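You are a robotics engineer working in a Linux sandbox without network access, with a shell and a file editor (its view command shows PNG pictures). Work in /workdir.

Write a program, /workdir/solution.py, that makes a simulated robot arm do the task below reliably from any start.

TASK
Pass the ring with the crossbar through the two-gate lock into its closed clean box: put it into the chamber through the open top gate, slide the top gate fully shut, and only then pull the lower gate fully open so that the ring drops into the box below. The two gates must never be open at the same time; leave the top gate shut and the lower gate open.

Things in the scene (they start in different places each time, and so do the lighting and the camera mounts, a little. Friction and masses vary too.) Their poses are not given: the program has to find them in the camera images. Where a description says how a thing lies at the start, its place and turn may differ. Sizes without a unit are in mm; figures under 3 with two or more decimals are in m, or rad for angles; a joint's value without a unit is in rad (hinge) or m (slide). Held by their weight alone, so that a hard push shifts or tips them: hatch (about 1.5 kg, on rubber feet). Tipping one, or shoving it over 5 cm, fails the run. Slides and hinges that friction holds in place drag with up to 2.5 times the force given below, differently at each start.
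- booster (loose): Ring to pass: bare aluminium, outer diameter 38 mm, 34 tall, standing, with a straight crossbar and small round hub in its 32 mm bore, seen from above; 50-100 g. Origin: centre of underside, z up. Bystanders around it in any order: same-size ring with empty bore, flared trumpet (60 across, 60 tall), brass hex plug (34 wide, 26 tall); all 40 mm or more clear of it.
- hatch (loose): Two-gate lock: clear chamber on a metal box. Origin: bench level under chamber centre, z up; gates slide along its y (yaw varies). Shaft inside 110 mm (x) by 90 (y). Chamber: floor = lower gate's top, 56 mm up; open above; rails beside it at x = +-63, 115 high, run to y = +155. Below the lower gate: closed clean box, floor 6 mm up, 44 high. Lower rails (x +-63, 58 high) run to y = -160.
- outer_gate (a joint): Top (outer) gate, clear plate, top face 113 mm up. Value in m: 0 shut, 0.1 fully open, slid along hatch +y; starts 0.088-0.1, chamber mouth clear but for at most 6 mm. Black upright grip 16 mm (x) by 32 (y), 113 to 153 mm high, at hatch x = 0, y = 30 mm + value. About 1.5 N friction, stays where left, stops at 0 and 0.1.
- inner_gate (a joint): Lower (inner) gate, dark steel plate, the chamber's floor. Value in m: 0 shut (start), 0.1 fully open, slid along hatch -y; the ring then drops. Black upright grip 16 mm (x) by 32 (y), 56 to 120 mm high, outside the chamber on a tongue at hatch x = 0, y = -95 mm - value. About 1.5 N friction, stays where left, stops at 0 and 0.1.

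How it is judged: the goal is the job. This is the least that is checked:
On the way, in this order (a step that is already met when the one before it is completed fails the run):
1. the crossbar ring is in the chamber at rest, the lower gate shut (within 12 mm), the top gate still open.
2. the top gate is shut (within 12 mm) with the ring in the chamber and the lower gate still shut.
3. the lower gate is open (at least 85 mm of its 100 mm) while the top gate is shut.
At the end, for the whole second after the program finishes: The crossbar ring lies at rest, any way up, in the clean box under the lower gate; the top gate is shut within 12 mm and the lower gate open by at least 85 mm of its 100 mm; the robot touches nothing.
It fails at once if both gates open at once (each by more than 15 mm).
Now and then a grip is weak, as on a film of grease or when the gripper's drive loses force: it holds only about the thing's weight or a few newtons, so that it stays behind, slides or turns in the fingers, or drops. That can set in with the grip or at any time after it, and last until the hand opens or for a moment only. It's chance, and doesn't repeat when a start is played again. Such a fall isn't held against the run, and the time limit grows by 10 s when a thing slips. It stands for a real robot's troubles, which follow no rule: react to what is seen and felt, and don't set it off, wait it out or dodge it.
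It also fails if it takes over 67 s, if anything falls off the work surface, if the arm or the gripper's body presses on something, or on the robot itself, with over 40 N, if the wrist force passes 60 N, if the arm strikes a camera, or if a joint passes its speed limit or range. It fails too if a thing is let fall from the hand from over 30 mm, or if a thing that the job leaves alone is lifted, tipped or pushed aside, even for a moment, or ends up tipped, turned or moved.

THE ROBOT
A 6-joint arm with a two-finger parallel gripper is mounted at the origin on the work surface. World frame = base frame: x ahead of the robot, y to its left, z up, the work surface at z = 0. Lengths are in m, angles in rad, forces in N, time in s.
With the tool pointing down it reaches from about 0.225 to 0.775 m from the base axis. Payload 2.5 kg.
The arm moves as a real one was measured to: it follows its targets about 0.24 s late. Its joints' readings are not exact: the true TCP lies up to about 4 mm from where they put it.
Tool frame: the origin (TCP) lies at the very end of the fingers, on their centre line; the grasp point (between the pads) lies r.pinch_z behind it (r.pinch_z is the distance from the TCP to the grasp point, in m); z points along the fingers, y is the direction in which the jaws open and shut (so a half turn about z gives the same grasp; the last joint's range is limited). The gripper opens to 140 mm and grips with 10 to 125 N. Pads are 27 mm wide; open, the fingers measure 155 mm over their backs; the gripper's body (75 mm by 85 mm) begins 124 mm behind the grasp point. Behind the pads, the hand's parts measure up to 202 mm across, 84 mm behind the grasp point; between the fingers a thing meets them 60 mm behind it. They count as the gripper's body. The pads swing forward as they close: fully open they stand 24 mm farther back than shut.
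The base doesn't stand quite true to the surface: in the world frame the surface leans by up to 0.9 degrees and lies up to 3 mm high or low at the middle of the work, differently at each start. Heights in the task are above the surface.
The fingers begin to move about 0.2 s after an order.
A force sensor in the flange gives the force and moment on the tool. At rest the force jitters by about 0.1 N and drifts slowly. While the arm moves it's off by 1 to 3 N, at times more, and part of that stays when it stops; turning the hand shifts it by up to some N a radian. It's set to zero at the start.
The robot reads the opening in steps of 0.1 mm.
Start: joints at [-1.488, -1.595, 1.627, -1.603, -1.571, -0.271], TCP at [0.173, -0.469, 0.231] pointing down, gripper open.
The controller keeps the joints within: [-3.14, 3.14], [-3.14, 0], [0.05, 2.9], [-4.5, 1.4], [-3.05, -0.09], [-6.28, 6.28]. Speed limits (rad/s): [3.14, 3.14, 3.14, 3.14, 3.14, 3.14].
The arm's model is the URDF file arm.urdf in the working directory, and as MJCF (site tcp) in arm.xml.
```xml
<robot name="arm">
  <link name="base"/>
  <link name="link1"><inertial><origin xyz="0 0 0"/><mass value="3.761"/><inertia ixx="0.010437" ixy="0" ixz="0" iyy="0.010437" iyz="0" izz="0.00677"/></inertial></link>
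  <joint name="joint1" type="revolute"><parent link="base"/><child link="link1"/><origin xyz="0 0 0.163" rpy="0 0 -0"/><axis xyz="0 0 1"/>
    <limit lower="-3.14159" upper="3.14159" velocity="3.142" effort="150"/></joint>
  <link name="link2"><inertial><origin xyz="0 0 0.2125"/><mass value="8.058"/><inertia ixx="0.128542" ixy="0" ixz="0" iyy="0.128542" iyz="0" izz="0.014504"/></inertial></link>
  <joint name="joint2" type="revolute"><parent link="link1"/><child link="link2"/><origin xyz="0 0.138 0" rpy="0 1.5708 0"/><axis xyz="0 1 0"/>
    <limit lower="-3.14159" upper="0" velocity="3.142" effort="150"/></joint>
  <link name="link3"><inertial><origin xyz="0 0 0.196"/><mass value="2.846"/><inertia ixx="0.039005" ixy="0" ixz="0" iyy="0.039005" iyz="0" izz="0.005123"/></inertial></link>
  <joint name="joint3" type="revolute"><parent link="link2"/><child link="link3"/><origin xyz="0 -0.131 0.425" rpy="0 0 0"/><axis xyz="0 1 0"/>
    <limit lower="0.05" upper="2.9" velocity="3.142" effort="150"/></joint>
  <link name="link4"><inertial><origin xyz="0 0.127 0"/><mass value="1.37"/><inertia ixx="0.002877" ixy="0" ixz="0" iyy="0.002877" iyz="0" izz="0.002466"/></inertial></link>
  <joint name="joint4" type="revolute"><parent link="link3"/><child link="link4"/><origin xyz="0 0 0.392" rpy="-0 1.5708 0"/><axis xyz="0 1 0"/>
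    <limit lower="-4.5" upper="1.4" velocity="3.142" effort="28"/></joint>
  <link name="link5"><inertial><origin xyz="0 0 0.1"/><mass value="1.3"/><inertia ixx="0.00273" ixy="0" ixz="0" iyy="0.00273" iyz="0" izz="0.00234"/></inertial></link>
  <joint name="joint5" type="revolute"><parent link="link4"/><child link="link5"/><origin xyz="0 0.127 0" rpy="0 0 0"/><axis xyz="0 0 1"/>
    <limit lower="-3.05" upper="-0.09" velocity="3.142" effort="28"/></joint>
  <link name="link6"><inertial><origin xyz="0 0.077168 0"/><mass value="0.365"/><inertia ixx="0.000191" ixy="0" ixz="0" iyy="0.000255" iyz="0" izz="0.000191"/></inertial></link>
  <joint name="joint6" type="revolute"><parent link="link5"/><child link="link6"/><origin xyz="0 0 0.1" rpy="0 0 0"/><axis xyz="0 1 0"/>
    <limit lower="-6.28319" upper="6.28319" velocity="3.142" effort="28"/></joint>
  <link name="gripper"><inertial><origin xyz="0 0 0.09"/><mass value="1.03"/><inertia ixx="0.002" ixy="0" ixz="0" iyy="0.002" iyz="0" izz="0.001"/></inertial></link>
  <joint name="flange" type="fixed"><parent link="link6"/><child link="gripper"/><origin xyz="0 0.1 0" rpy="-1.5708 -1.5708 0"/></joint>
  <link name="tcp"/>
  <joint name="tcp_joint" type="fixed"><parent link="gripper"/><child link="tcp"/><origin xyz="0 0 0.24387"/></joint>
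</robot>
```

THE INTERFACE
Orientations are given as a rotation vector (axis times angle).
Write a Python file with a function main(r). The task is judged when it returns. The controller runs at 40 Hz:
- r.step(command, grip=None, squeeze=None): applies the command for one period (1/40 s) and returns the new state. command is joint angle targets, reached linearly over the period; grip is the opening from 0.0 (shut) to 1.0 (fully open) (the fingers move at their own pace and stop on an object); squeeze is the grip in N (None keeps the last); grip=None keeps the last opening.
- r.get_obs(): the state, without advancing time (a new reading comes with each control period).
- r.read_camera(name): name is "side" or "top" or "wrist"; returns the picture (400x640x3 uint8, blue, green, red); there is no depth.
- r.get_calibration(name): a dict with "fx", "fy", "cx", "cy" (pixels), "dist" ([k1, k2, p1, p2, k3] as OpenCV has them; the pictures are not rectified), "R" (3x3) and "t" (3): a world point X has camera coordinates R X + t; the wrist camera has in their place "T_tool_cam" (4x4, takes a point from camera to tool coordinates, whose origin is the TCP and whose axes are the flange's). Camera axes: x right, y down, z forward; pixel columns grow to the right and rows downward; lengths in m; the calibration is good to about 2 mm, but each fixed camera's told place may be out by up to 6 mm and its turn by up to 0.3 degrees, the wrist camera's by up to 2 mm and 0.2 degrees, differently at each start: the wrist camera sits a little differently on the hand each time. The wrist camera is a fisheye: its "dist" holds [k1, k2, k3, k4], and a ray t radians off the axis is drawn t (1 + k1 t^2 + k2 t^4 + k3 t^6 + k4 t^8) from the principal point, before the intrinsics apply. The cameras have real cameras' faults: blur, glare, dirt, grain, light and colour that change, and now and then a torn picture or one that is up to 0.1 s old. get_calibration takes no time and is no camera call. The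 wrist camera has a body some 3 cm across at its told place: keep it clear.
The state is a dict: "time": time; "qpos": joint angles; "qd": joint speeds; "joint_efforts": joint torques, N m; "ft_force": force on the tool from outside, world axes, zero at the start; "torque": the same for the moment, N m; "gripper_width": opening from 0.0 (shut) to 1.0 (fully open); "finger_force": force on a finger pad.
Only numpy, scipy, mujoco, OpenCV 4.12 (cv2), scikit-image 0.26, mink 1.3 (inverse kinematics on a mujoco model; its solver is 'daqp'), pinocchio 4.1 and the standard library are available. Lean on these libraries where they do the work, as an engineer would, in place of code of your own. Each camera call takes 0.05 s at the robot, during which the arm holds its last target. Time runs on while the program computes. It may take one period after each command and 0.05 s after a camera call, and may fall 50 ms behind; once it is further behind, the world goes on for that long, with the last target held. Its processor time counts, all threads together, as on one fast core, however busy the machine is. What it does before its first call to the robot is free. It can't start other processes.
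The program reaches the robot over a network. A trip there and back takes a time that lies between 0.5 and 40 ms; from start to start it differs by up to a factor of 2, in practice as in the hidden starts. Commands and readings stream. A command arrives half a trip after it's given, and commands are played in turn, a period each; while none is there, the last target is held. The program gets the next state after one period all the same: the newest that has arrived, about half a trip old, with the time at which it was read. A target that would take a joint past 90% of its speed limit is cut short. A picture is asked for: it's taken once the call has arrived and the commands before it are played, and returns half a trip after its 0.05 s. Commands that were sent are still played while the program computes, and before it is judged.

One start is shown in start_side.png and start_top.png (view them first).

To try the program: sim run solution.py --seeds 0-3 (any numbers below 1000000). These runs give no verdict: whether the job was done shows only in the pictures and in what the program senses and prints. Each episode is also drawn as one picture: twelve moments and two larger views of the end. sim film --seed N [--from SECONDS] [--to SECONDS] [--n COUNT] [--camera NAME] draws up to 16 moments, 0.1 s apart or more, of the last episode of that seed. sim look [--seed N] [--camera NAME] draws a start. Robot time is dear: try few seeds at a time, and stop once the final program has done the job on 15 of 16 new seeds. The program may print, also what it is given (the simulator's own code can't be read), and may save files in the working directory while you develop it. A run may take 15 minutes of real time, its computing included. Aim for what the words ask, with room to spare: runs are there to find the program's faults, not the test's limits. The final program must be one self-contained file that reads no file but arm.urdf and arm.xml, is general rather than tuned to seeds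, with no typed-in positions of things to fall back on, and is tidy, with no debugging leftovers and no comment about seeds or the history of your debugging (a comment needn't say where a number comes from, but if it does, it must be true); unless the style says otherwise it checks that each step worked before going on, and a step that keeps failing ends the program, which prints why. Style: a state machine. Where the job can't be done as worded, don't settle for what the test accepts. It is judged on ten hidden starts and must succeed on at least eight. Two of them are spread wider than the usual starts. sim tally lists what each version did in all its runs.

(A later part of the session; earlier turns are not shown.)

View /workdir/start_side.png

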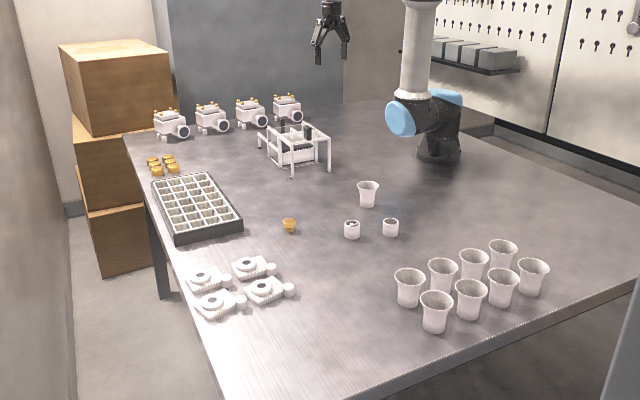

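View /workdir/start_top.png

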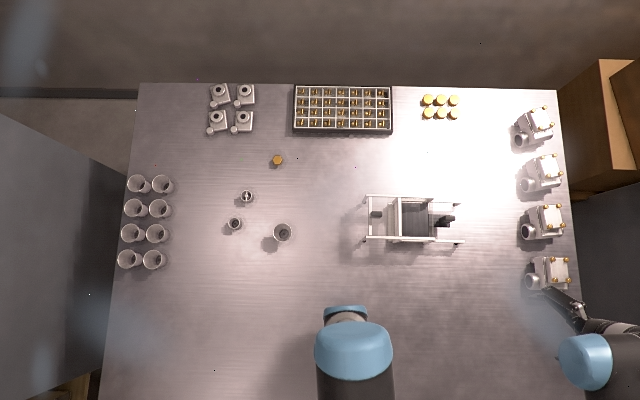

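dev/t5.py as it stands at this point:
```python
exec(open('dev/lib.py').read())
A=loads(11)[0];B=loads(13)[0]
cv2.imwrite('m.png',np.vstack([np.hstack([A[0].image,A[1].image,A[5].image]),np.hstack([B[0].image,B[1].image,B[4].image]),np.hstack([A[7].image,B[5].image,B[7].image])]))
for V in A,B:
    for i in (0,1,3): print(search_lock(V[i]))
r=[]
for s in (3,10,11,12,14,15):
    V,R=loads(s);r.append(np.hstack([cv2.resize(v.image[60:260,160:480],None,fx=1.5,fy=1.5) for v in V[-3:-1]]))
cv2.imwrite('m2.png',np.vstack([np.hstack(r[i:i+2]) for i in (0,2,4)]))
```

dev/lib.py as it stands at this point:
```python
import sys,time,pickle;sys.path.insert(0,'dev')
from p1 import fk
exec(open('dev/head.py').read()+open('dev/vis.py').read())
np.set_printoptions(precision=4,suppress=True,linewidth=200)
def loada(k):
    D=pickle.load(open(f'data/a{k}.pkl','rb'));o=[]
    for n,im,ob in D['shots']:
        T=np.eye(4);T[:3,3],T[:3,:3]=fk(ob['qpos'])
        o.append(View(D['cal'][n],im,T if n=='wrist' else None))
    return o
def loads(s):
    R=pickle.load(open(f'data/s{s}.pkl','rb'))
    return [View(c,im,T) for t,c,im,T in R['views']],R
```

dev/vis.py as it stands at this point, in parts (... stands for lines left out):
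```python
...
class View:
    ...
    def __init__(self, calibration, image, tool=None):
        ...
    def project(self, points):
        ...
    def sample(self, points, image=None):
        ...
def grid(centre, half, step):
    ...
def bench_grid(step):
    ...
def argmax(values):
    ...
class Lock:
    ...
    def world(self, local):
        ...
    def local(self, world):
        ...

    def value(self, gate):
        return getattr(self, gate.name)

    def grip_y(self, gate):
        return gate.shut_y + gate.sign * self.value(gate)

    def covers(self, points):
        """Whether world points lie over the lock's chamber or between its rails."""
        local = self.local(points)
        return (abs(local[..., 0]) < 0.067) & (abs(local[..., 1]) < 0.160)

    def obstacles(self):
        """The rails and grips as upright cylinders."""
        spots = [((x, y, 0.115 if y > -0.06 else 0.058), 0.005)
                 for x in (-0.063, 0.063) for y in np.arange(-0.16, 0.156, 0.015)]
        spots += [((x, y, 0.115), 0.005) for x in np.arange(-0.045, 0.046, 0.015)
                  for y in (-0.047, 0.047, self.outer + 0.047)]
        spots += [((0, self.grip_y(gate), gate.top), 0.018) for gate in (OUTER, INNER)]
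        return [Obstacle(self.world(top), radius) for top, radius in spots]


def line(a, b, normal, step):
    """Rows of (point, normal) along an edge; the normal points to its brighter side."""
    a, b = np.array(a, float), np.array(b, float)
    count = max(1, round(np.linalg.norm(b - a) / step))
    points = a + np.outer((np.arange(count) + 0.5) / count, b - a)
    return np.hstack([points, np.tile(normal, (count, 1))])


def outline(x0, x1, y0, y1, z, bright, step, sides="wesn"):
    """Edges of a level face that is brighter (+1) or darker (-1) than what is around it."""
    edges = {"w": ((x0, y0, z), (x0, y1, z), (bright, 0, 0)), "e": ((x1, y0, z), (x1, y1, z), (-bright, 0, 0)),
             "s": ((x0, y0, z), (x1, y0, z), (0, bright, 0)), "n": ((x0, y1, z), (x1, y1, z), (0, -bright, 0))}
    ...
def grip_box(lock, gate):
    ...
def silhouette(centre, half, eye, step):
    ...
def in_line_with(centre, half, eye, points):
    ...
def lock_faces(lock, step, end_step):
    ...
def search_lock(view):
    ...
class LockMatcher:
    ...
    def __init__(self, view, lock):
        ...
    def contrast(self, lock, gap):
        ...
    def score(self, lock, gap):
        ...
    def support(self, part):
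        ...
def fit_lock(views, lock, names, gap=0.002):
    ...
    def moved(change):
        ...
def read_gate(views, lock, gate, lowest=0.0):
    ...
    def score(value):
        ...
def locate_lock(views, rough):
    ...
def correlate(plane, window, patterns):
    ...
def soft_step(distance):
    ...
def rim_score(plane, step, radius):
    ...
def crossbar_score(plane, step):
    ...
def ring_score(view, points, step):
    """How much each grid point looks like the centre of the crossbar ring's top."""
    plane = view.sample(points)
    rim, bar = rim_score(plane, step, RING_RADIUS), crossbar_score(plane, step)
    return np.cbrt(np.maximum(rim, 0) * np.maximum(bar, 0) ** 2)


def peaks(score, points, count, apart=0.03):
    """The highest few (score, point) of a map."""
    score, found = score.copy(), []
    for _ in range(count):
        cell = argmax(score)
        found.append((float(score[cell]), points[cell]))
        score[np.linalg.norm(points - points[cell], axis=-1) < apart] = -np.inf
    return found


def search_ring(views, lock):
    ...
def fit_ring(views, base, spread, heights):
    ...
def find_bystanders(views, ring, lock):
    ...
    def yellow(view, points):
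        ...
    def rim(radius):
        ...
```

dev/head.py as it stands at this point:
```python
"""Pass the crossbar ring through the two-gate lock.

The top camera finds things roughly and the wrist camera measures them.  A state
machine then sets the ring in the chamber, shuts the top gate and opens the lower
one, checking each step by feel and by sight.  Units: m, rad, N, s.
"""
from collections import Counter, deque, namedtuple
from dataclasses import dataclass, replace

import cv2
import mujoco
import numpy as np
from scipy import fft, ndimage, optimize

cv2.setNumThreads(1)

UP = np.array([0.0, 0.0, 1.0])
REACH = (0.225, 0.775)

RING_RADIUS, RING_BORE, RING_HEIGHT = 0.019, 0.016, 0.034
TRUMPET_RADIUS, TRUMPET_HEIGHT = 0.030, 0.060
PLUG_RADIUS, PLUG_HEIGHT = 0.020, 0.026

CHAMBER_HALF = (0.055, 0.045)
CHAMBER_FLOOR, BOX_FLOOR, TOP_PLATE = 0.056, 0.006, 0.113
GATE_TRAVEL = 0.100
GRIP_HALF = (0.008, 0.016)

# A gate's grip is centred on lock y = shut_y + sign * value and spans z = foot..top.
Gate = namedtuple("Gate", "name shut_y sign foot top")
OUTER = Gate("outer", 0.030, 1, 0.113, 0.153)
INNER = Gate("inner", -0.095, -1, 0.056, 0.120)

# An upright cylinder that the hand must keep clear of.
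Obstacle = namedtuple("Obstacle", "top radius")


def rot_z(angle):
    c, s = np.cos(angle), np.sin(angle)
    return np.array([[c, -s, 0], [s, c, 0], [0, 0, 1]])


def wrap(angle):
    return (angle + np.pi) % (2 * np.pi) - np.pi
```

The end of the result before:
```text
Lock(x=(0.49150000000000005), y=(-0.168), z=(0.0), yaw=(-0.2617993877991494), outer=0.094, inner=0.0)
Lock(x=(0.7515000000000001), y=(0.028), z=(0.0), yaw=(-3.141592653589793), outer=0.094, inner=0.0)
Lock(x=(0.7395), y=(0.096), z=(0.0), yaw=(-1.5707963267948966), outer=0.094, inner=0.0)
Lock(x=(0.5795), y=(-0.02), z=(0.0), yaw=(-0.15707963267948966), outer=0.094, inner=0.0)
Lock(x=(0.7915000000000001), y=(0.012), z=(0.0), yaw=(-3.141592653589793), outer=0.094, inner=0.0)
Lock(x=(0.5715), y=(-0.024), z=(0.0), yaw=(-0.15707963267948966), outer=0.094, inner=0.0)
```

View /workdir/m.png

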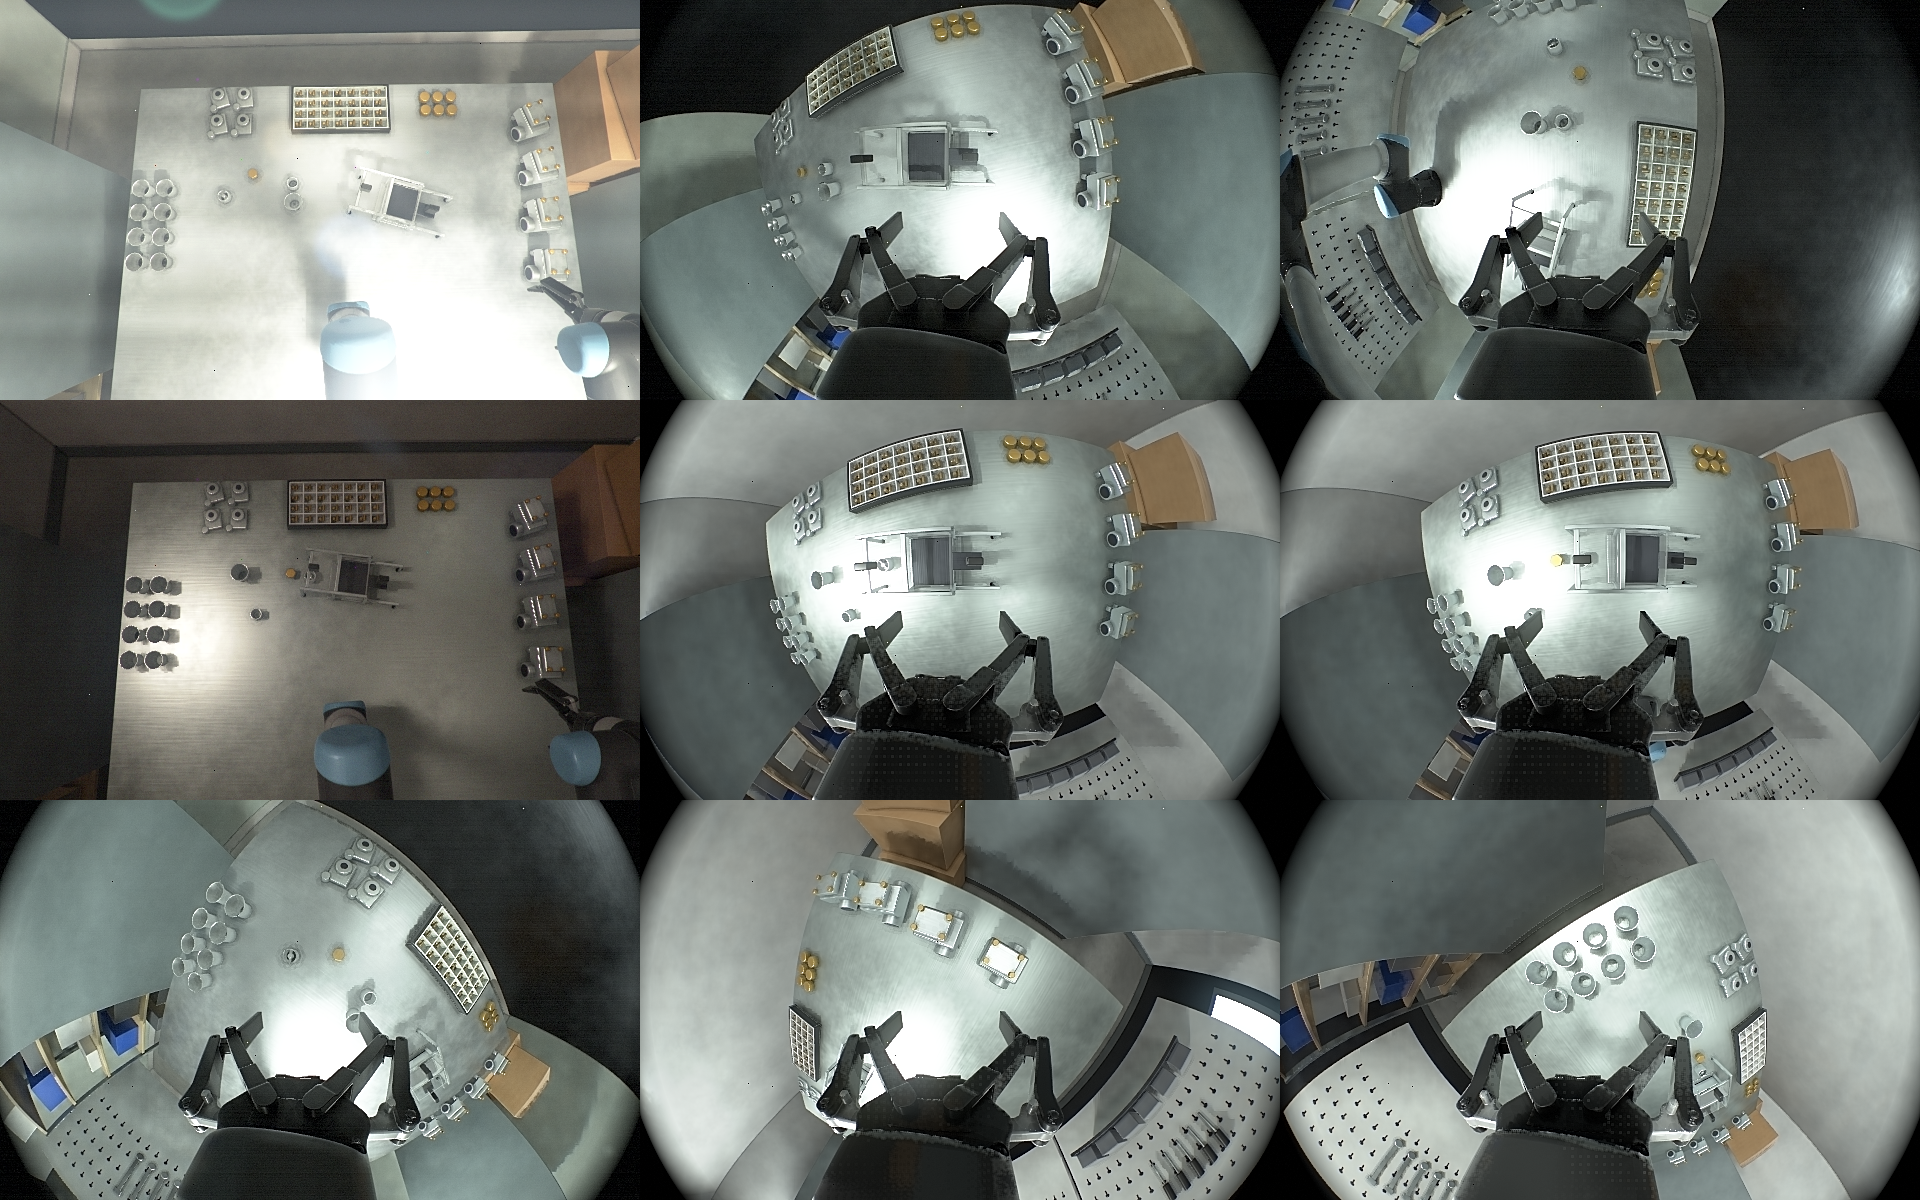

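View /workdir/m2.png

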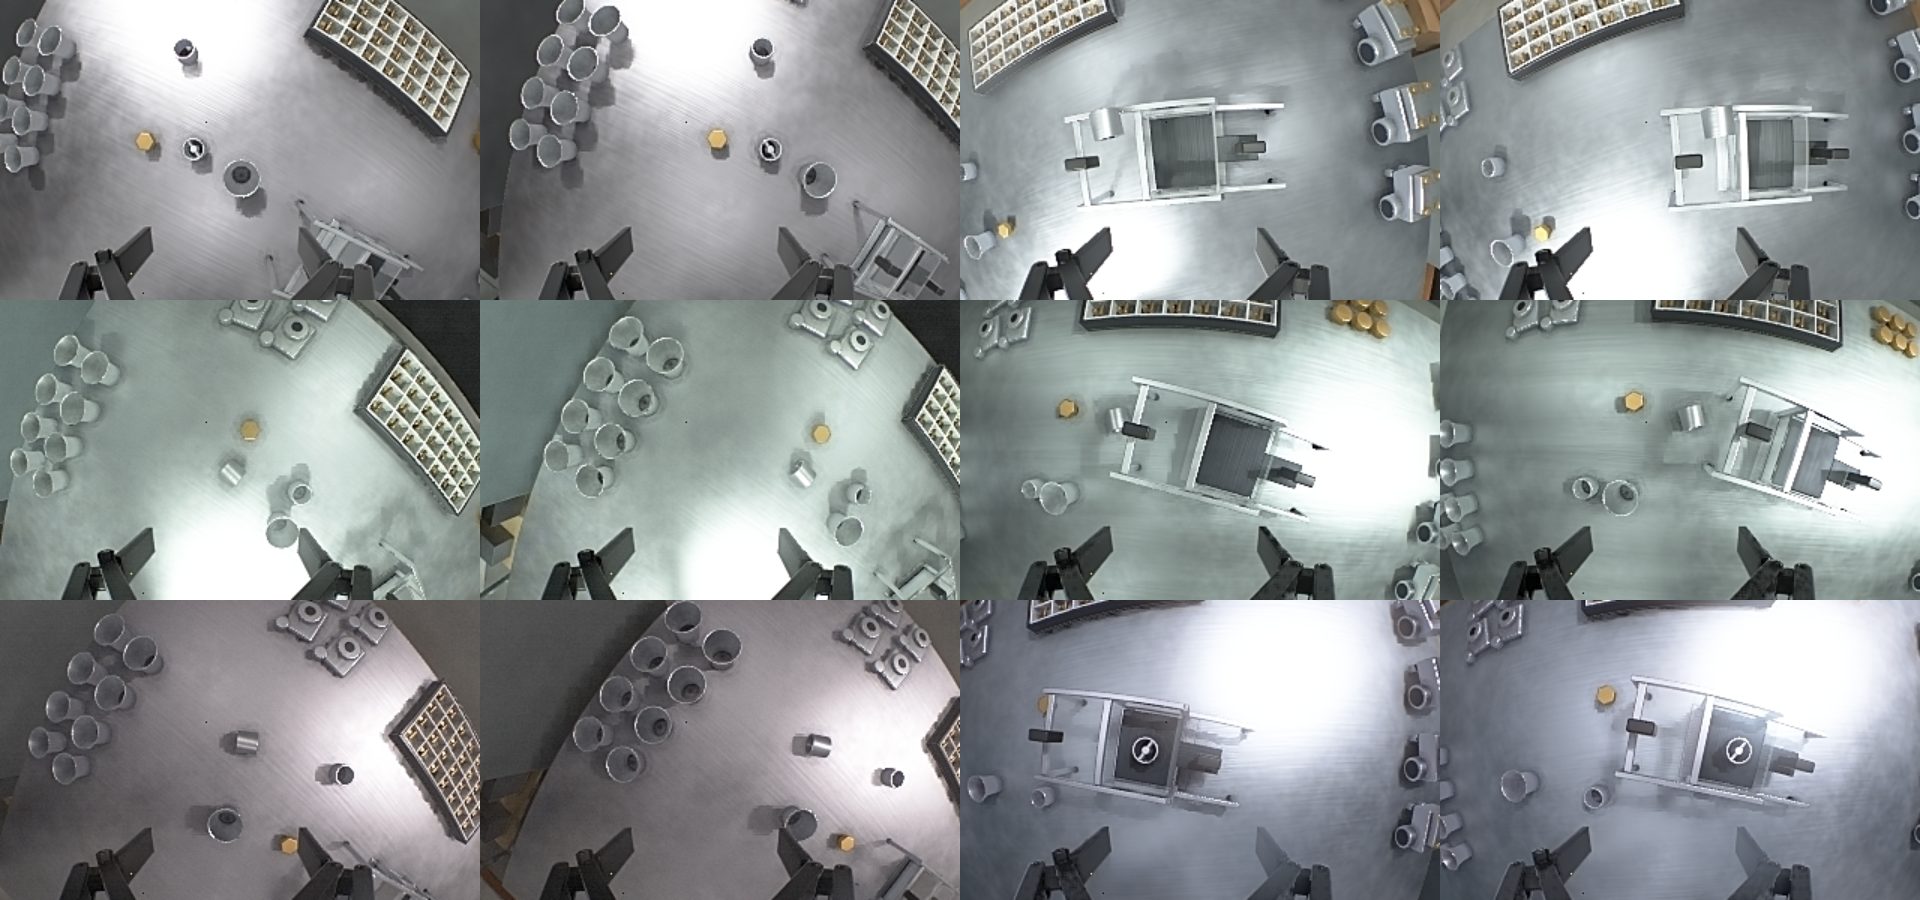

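```bash
cd /workdir; cat > dev/t6.py <<'E'
exec(open('dev/lib.py').read())
D=pickle.load(open('data/a2.pkl','rb'));ims=[]
for i in (11,13):
    v=View(D['cal']['wrist'],D['shots'][i][1],np.eye(4))
    d,y=np.meshgrid(np.arange(-.01,.2,.0004),np.arange(-.11,.11,.0004),indexing='ij')
    im=v.sample(np.stack([d*0+.0135,y,-d],-1),v.image);im=(255*(im/255.)**.6).astype(np.uint8)
    im[25::50,::3]=(0,0,255);im[::3,25::50]=(0,0,255);im[:,275]=(0,255,0);ims.append(im)
V,R=loads(13);L=locate_lock(V[1:3],search_lock(V[0]));print(L)
B=[v.sample(L.world(grid((0,.14,.034),(.105,.11),.0004)),v.image)[:525,:550] for v in (V[0],V[1],V[4],V[2])]
cv2.imwrite('m.png',np.vstack([np.hstack(ims+[B[0]]),np.hstack(B[1:])]))
E
python dev/t6.py
```

View /workdir/m.png

```text
Lock(x=np.float64(0.5731826416401161), y=np.float64(-0.020738457737366222), z=np.float64(-0.00286065598816975), yaw=np.float64(-0.14627923289858077), outer=np.float64(0.09136517788139546), inner=0.0)
```

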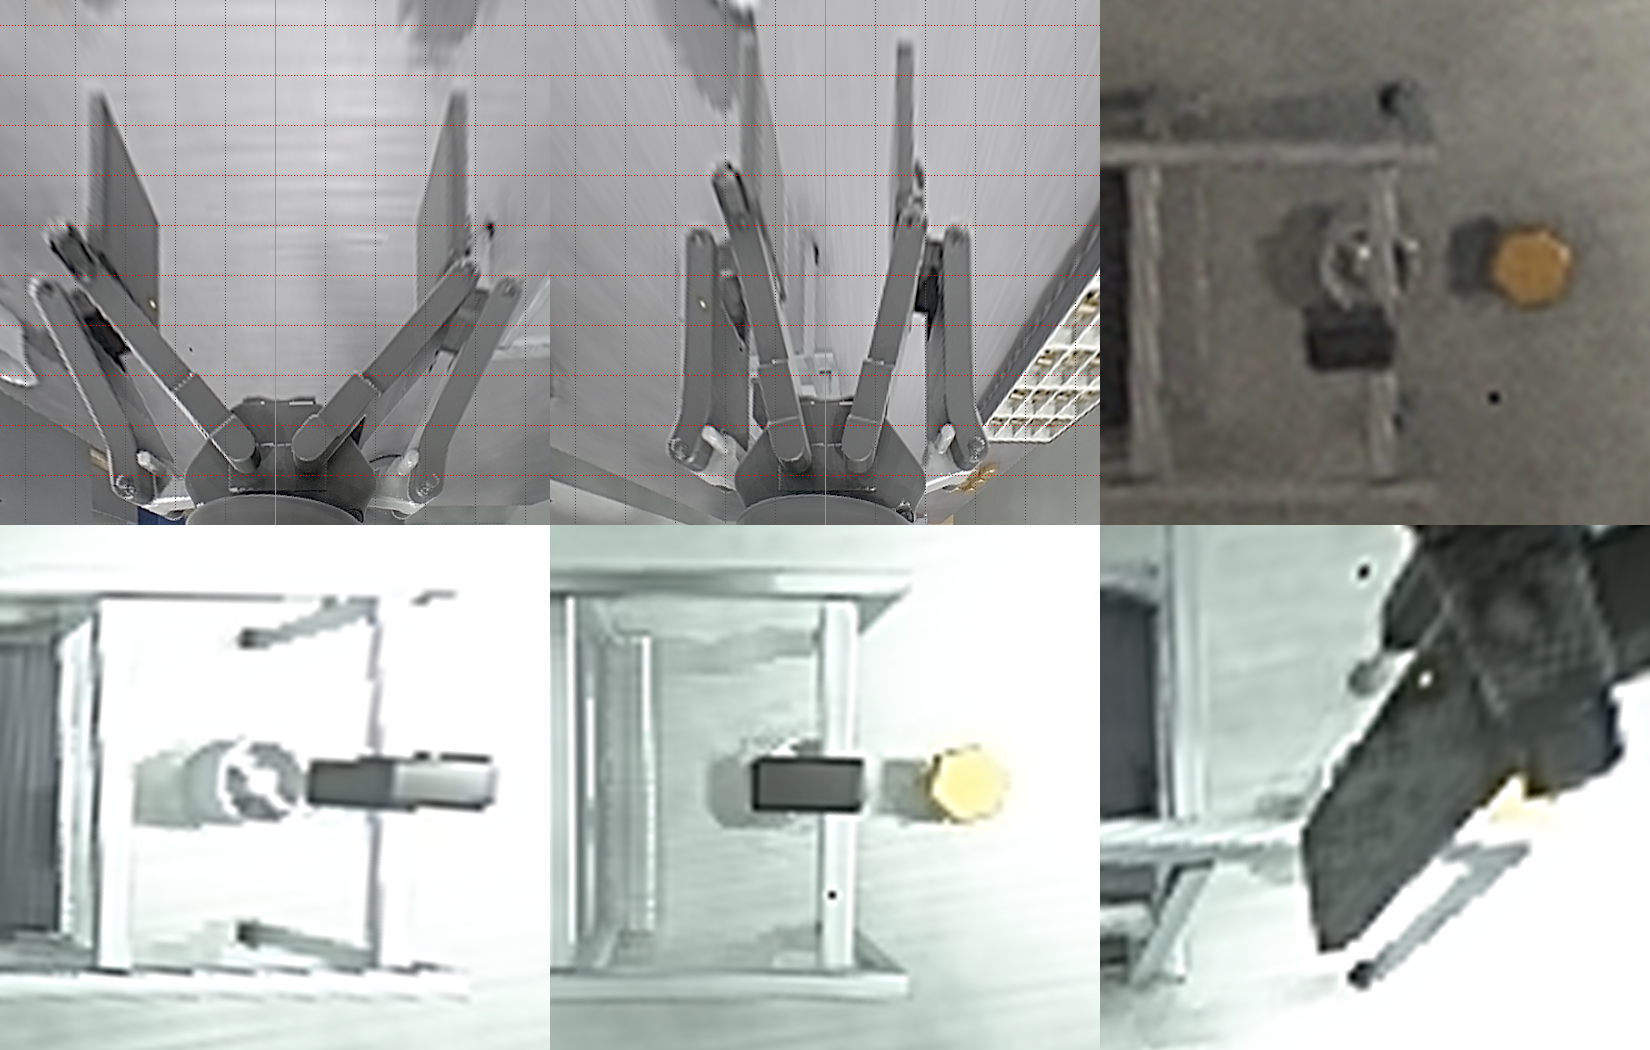

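```bash
cd /workdir; python - <<'E'
exec(open('dev/ed.py').read())
s=open('dev/vis.py').read()
s=between(s,"    def covers","def line(",'''    def covers(self, points):
        """Whether world points lie over the lock's chamber."""
        return np.all(abs(self.local(points)[..., :2]) < (0.067, 0.060), axis=-1)

    def solid(self, step, plate=True):
        """World points that fill the lock's parts, with or without the top gate's clear plate."""
        boxes = [((-0.067, -0.050, 0), (0.067, 0.070, 0.058)), ((-0.067, -0.050, 0.058), (0.067, 0.050, 0.113)),
                 ((-0.020, -0.114 - self.inner, 0.050), (0.020, -0.050, 0.056))]
        for x in (-0.067, 0.059):
            boxes += [((x, -0.050, 0.103), (x + 0.008, 0.155, 0.115)), ((x, 0.145, 0), (x + 0.008, 0.155, 0.115)),
                      ((x, -0.160, 0.046), (x + 0.008, 0, 0.058)), ((x, -0.155, 0), (x + 0.008, -0.145, 0.058))]
        boxes.append(((-0.059, self.outer + (-0.050 if plate else 0.040), 0.105), (0.059, self.outer + 0.050, TOP_PLATE)))
        boxes += [(centre - half, centre + half) for centre, half in (grip_box(self, gate) for gate in (OUTER, INNER))]
        return self.world(np.vstack([fill_box(low, high, step) for low, high in boxes]))


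def fill_box(low, high, step):
    axes = [np.linspace(a, b, int((b - a) / step) + 2) for a, b in zip(low, high)]
    return np.stack(np.meshgrid(*axes), -1).reshape(-1, 3)


''')
s=sub(s,"def peaks(",'''def lying_score(view, points, step):
    """How much each grid point looks like the middle of the ring on its side, for each heading of its axis.

    Its four sides show as edges, and between them the shading changes only across the axis.
    """
    along_x, along_y = np.gradient(cv2.GaussianBlur(view.sample(points), (0, 0), 0.0015 / step), step * 1000)
    strength = np.hypot(along_x, along_y) + 1.5
    along_x, along_y = along_x / strength, along_y / strength
    patch, scores = grid(0, 0.026, step), []

    def mean_over(image, window):
        return cv2.filter2D(image, -1, (window / window.sum()).astype(np.float32))

    for heading in HEADINGS:
        c, s = np.cos(heading), np.sin(heading)
        a, b, _ = np.moveaxis(patch @ rot_z(heading), -1, 0)
        bias = (abs(c * along_y - s * along_x) - abs(c * along_x + s * along_y)).astype(np.float32)
        cues = [mean_over(bias, soft_step(0.011 - abs(a)) * soft_step(0.017 - abs(b)))]
        for side in (-1, 1):
            cues.append(mean_over(-bias, soft_step(0.003 - abs(a - side * 0.018)) * soft_step(0.015 - abs(b))))
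            cues.append(mean_over(bias, soft_step(0.013 - abs(a)) * soft_step(0.003 - abs(b - side * RING_RADIUS))))
        scores.append(np.prod(np.maximum(cues, 0) + 0.05, 0) ** 0.2)
    return np.array(scores)


def clutter(view, points, step):
    """How busy the picture is around each grid point, from 0 on bare bench to 1."""
    plane = np.log(np.maximum(view.sample(points), 0) + 30)
    detail = abs(cv2.GaussianBlur(plane, (0, 0), 0.002 / step) - cv2.GaussianBlur(plane, (0, 0), 0.006 / step))
    r = np.linalg.norm(grid(0, 0.06, step), axis=-1)
    window = ((r > 0.028) & (r < 0.06)).astype(np.float32)
    return cv2.filter2D(np.clip((detail - 0.01) / 0.03, 0, 1), -1, window / window.sum())


def peaks(''')
open('dev/vis.py','w').write(s)
s=open('dev/head.py').read()
s=sub(s,"REACH = (0.225, 0.775)\n","REACH = (0.225, 0.775)\nHEADINGS = np.radians(np.arange(0, 180, 15))\n")
open('dev/head.py','w').write(s)
E
cat > dev/t7.py <<'E'
exec(open('dev/lib.py').read())
def fm(pk): return ' '.join(f'{a:.2f}@{p[0]:.2f},{p[1]:.2f}' for a,p in pk)
for s in (0,1,2,3,4,5,6,7,8,10,11,12,13,14,15):
    V,R=loads(s);T=search_lock(V[0]);L=locate_lock(V[1:3] if s!=13 else [V[1],V[4]],T)
    ring=R['say'][-1][3] if s!=13 else L.world((0,.136,0))
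    if ring is None: ring=np.array([.59,.388,0])
    P,ok=bench_grid(.002);P=P+(L.z+.034)*UP;ok&=~L.covers(P);near=np.linalg.norm((P-ring)[...,:2],axis=-1)<.02
    out=[]
    for i in (0,1,2):
        S=ring_score(V[i],P,.002)*ok;C=clutter(V[i],P,.002)
        out.append(' '.join(f'{(A*near).max():.2f}/{(A*~near).max():.2f}' for A in (S,S*(1-.5*C))))
    print(s,' | '.join(out))
E
python dev/t7.py
cat > dev/t8.py <<'E'
exec(open('dev/lib.py').read())
def fm(pk): return ' '.join(f'{a:.2f}@{p[0]:.3f},{p[1]:.3f}' for a,p in pk)
ims=[]
for s in (3,10,11,12,14,15):
    V,R=loads(s);L=Lock(**R['say'][-1][2]);W=V[-3:-1]
    c=(W[0].eye+W[1].eye)/2;P=grid(np.r_[c[:2],L.z+.019+(.113 if s==10 else 0)],.2,.002);t=time.time()
    S=[lying_score(v,P,.002) for v in W];M=np.mean(S,0).max(0);print(s,fm(peaks(M,P,3)),'|',fm(peaks(S[0].max(0),P,2)),'|',fm(peaks(S[1].max(0),P,2)),round(time.time()-t,2))
    ims.append(np.vstack([W[0].sample(P),W[1].sample(P),M*400]))
cv2.imwrite('m.png',cv2.resize(np.hstack(ims),None,fx=1.6,fy=1.6))
E
python dev/t8.py
```

View /workdir/m.png

```text
0 0.67/0.48 0.60/0.40 | 0.48/0.61 0.43/0.47 | 0.58/0.58 0.56/0.47
1 0.73/0.50 0.66/0.45 | 0.70/0.56 0.59/0.42 | 0.72/0.48 0.63/0.40
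2 0.77/0.45 0.69/0.36 | 0.80/0.63 0.65/0.49 | 0.74/0.53 0.68/0.45
3 0.84/0.51 0.75/0.43 | 0.77/0.63 0.64/0.44 | 0.86/0.57 0.70/0.49
4 0.82/0.47 0.75/0.41 | 0.65/0.60 0.57/0.42 | 0.66/0.54 0.60/0.44
5 0.81/0.62 0.72/0.52 | 0.60/0.55 0.53/0.40 | 0.75/0.51 0.67/0.42
6 0.78/0.55 0.71/0.47 | 0.75/0.64 0.66/0.48 | 0.79/0.52 0.72/0.44
7 0.80/0.57 0.63/0.45 | 0.78/0.61 0.65/0.48 | 0.80/0.55 0.67/0.44
8 0.68/0.50 0.65/0.43 | 0.59/0.56 0.53/0.40 | 0.71/0.56 0.66/0.48
10 0.81/0.52 0.75/0.42 | 0.68/0.57 0.60/0.42 | 0.79/0.60 0.71/0.47
11 0.65/0.63 0.64/0.56 | 0.63/0.63 0.57/0.44 | 0.64/0.55 0.59/0.48
12 0.78/0.51 0.67/0.43 | 0.73/0.57 0.66/0.41 | 0.75/0.57 0.68/0.42
13 0.42/0.53 0.31/0.38 | 0.74/0.57 0.57/0.40 | 0.42/0.59 0.28/0.40
14 0.83/0.56 0.75/0.46 | 0.54/0.58 0.48/0.47 | 0.66/0.49 0.62/0.43
15 0.82/0.54 0.76/0.40 | 0.70/0.57 0.65/0.38 | 0.74/0.54 0.69/0.40
3 0.40@0.491,0.257 0.39@0.609,0.331 0.32@0.635,0.355 | 0.40@0.489,0.261 0.38@0.613,0.333 | 0.45@0.609,0.333 0.43@0.491,0.257 0.22
10 0.35@0.546,-0.124 0.32@0.546,-0.094 0.29@0.478,-0.086 | 0.42@0.546,-0.126 0.39@0.478,-0.088 | 0.35@0.442,-0.238 0.33@0.546,-0.094 0.22
11 0.33@0.577,0.182 0.33@0.603,0.204 0.32@0.521,0.298 | 0.42@0.533,0.300 0.38@0.605,0.202 | 0.43@0.533,0.294 0.40@0.569,0.190 0.22
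12 0.35@0.582,0.135 0.31@0.592,0.103 0.31@0.454,0.207 | 0.37@0.460,0.199 0.35@0.584,0.131 | 0.48@0.588,0.111 0.32@0.606,0.205 0.21
14 0.39@0.562,0.371 0.33@0.536,0.397 0.31@0.326,0.593 | 0.43@0.558,0.375 0.40@0.326,0.593 | 0.53@0.560,0.369 0.43@0.536,0.397 0.21
15 0.32@0.463,-0.133 0.28@0.601,0.161 0.27@0.483,-0.059 | 0.42@0.489,-0.021 0.32@0.463,-0.133 | 0.38@0.503,0.099 0.37@0.483,-0.059 0.21
[ WARN:0@1.452] global loadsave.cpp:1063 imwrite_ Unsupported depth image for selected encoder is fallbacked to CV_8U.
```

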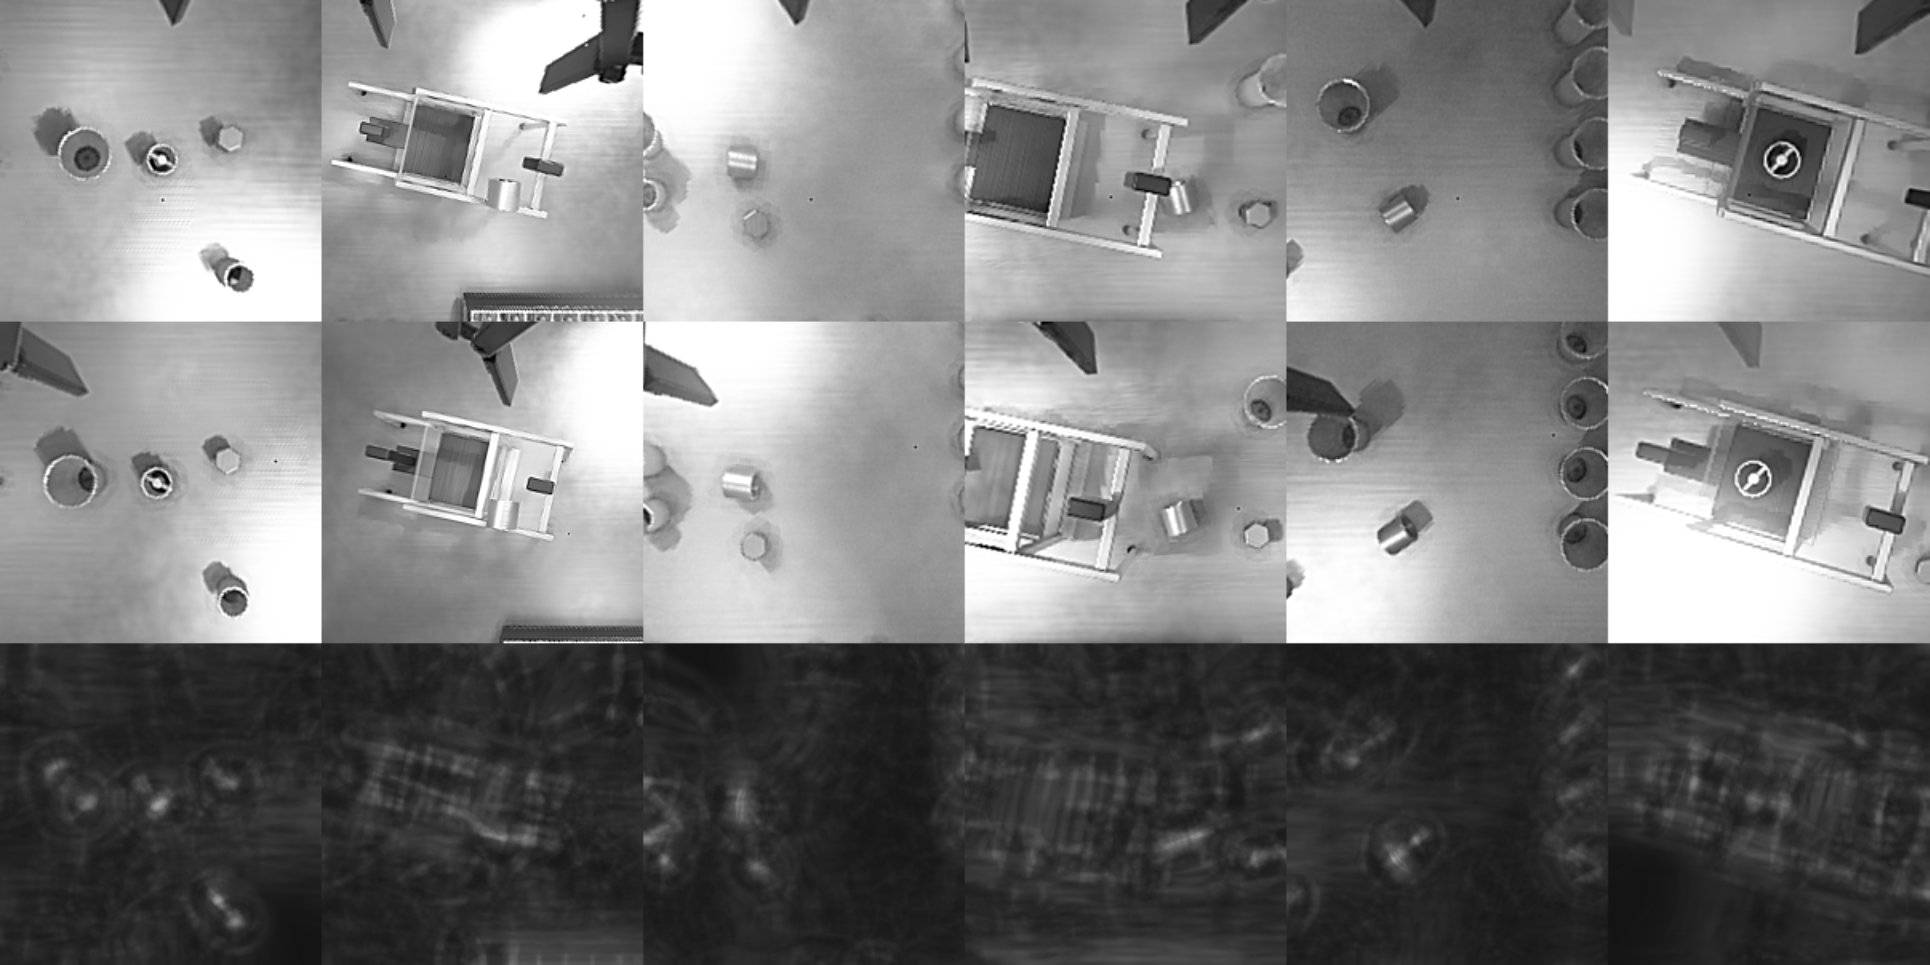

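```bash
cd /workdir; python - <<'E'
exec(open('dev/ed.py').read())
s=open('dev/vis.py').read()
s=between(s,"def lying_score","def clutter",'''def lying_score(view, points, step):
    """How much each grid point looks like the middle of the ring on its side, for each heading of its axis.

    The ring shows as streaks of light and shade that run along its axis and stop short at both ends.
    """
    plane = view.sample(points, view.smooth)
    rows, columns = plane.shape
    size = int(np.hypot(rows, columns))

    def box(image, along, across):
        return cv2.blur(image, (round(across / step) | 1, round(along / step) | 1))

    scores = []
    for heading in HEADINGS:
        turn = cv2.getRotationMatrix2D(((columns - 1) / 2, (rows - 1) / 2), -np.degrees(heading), 1)
        turn[:, 2] += ((size - columns) / 2, (size - rows) / 2)
        turned = cv2.warpAffine(plane, turn, (size, size), borderMode=cv2.BORDER_REPLICATE)
        profile, strip = box(turned, 0.024, step), box(turned, 0.005, step)
        unevenness = box(box(turned ** 2, 0.024, step) - profile ** 2, step, 0.034)
        streaks = box(profile ** 2, step, 0.034) - box(profile, step, 0.034) ** 2
        ends = [box((profile - np.roll(strip, side * round(0.022 / step), 0)) ** 2, step, 0.034) for side in (-1, 1)]
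        signal = np.cbrt(np.maximum(streaks, 0) * ends[0] * ends[1])
        score = signal / (signal + 4 * np.maximum(unevenness, 0) + 60)
        scores.append(cv2.warpAffine(score, turn, (columns, rows), flags=cv2.INTER_LINEAR | cv2.WARP_INVERSE_MAP))
    return np.array(scores)


def unhidden(view, points, lock):
    """Weight of a view at each grid point: low where the lock's parts are in the way of a ring."""
    parts = lock.solid(0.004, plate=False)
    columns, rows = np.round(view.project(parts[parts[:, 2] > points[0, 0, 2] - 0.005])).astype(int)
    inside = (rows >= 0) & (rows < view.grey.shape[0]) & (columns >= 0) & (columns < view.grey.shape[1])
    mask = np.zeros_like(view.grey)
    mask[rows[inside], columns[inside]] = 1
    hidden = view.sample(points, cv2.morphologyEx(mask, cv2.MORPH_CLOSE, np.ones((3, 3))))
    width = round(0.034 / (points[1, 0, 0] - points[0, 0, 0])) | 1
    return np.clip(1 - 3 * cv2.blur(hidden, (width, width)), 0.02, 1)


def blend(views, points, lock, measure):
    """The mean of a score map over the views that have each place in sight; low where none has."""
    weights = [unhidden(view, points, lock) for view in views]
    return sum(weight * measure(view) for view, weight in zip(views, weights)) / np.maximum(sum(weights), 1)


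''')
open('dev/vis.py','w').write(s)
s=open('dev/t8.py').read()
s=s.replace("L.z+.019","L.z+.028").replace("M=np.mean(S,0).max(0);","A=blend(W,P,L,lambda v:S[W.index(v)]);M=A.max(0);print('   heading',15*argmax(A)[0]);").replace("M*400","np.clip(M*300,0,255)")
open('dev/t8.py','w').write(s)
E
python dev/t8.py
```

View /workdir/m.png

```text
   heading 165
3 0.83@0.639,0.371 0.81@0.499,0.135 0.80@0.433,0.145 | 0.93@0.463,0.229 0.93@0.295,0.267 | 0.93@0.597,0.327 0.89@0.453,0.117 0.08
   heading 165
10 0.86@0.542,-0.126 0.83@0.468,-0.152 0.82@0.452,-0.222 | 0.98@0.330,-0.006 0.97@0.402,-0.080 | 0.95@0.518,-0.080 0.91@0.510,-0.230 0.08
   heading 75
11 0.86@0.535,0.300 0.78@0.613,0.190 0.75@0.543,0.218 | 0.91@0.339,0.374 0.90@0.361,0.350 | 0.94@0.363,0.200 0.92@0.535,0.298 0.09
   heading 15
12 0.96@0.594,0.091 0.91@0.584,0.121 0.84@0.742,-0.137 | 0.94@0.586,0.115 0.89@0.490,-0.125 | 0.96@0.588,0.109 0.96@0.488,-0.153 0.1
   heading 120
14 0.96@0.560,0.375 0.89@0.614,0.237 0.88@0.532,0.401 | 0.95@0.558,0.375 0.90@0.604,0.249 | 0.97@0.560,0.375 0.93@0.528,0.409 0.1
   heading 0
15 0.79@0.503,0.131 0.77@0.417,-0.141 0.76@0.447,-0.169 | 0.93@0.543,0.141 0.91@0.581,0.055 | 0.96@0.453,-0.179 0.95@0.441,-0.135 0.09
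[ WARN:0@0.734] global loadsave.cpp:1063 imwrite_ Unsupported depth image for selected encoder is fallbacked to CV_8U.
```

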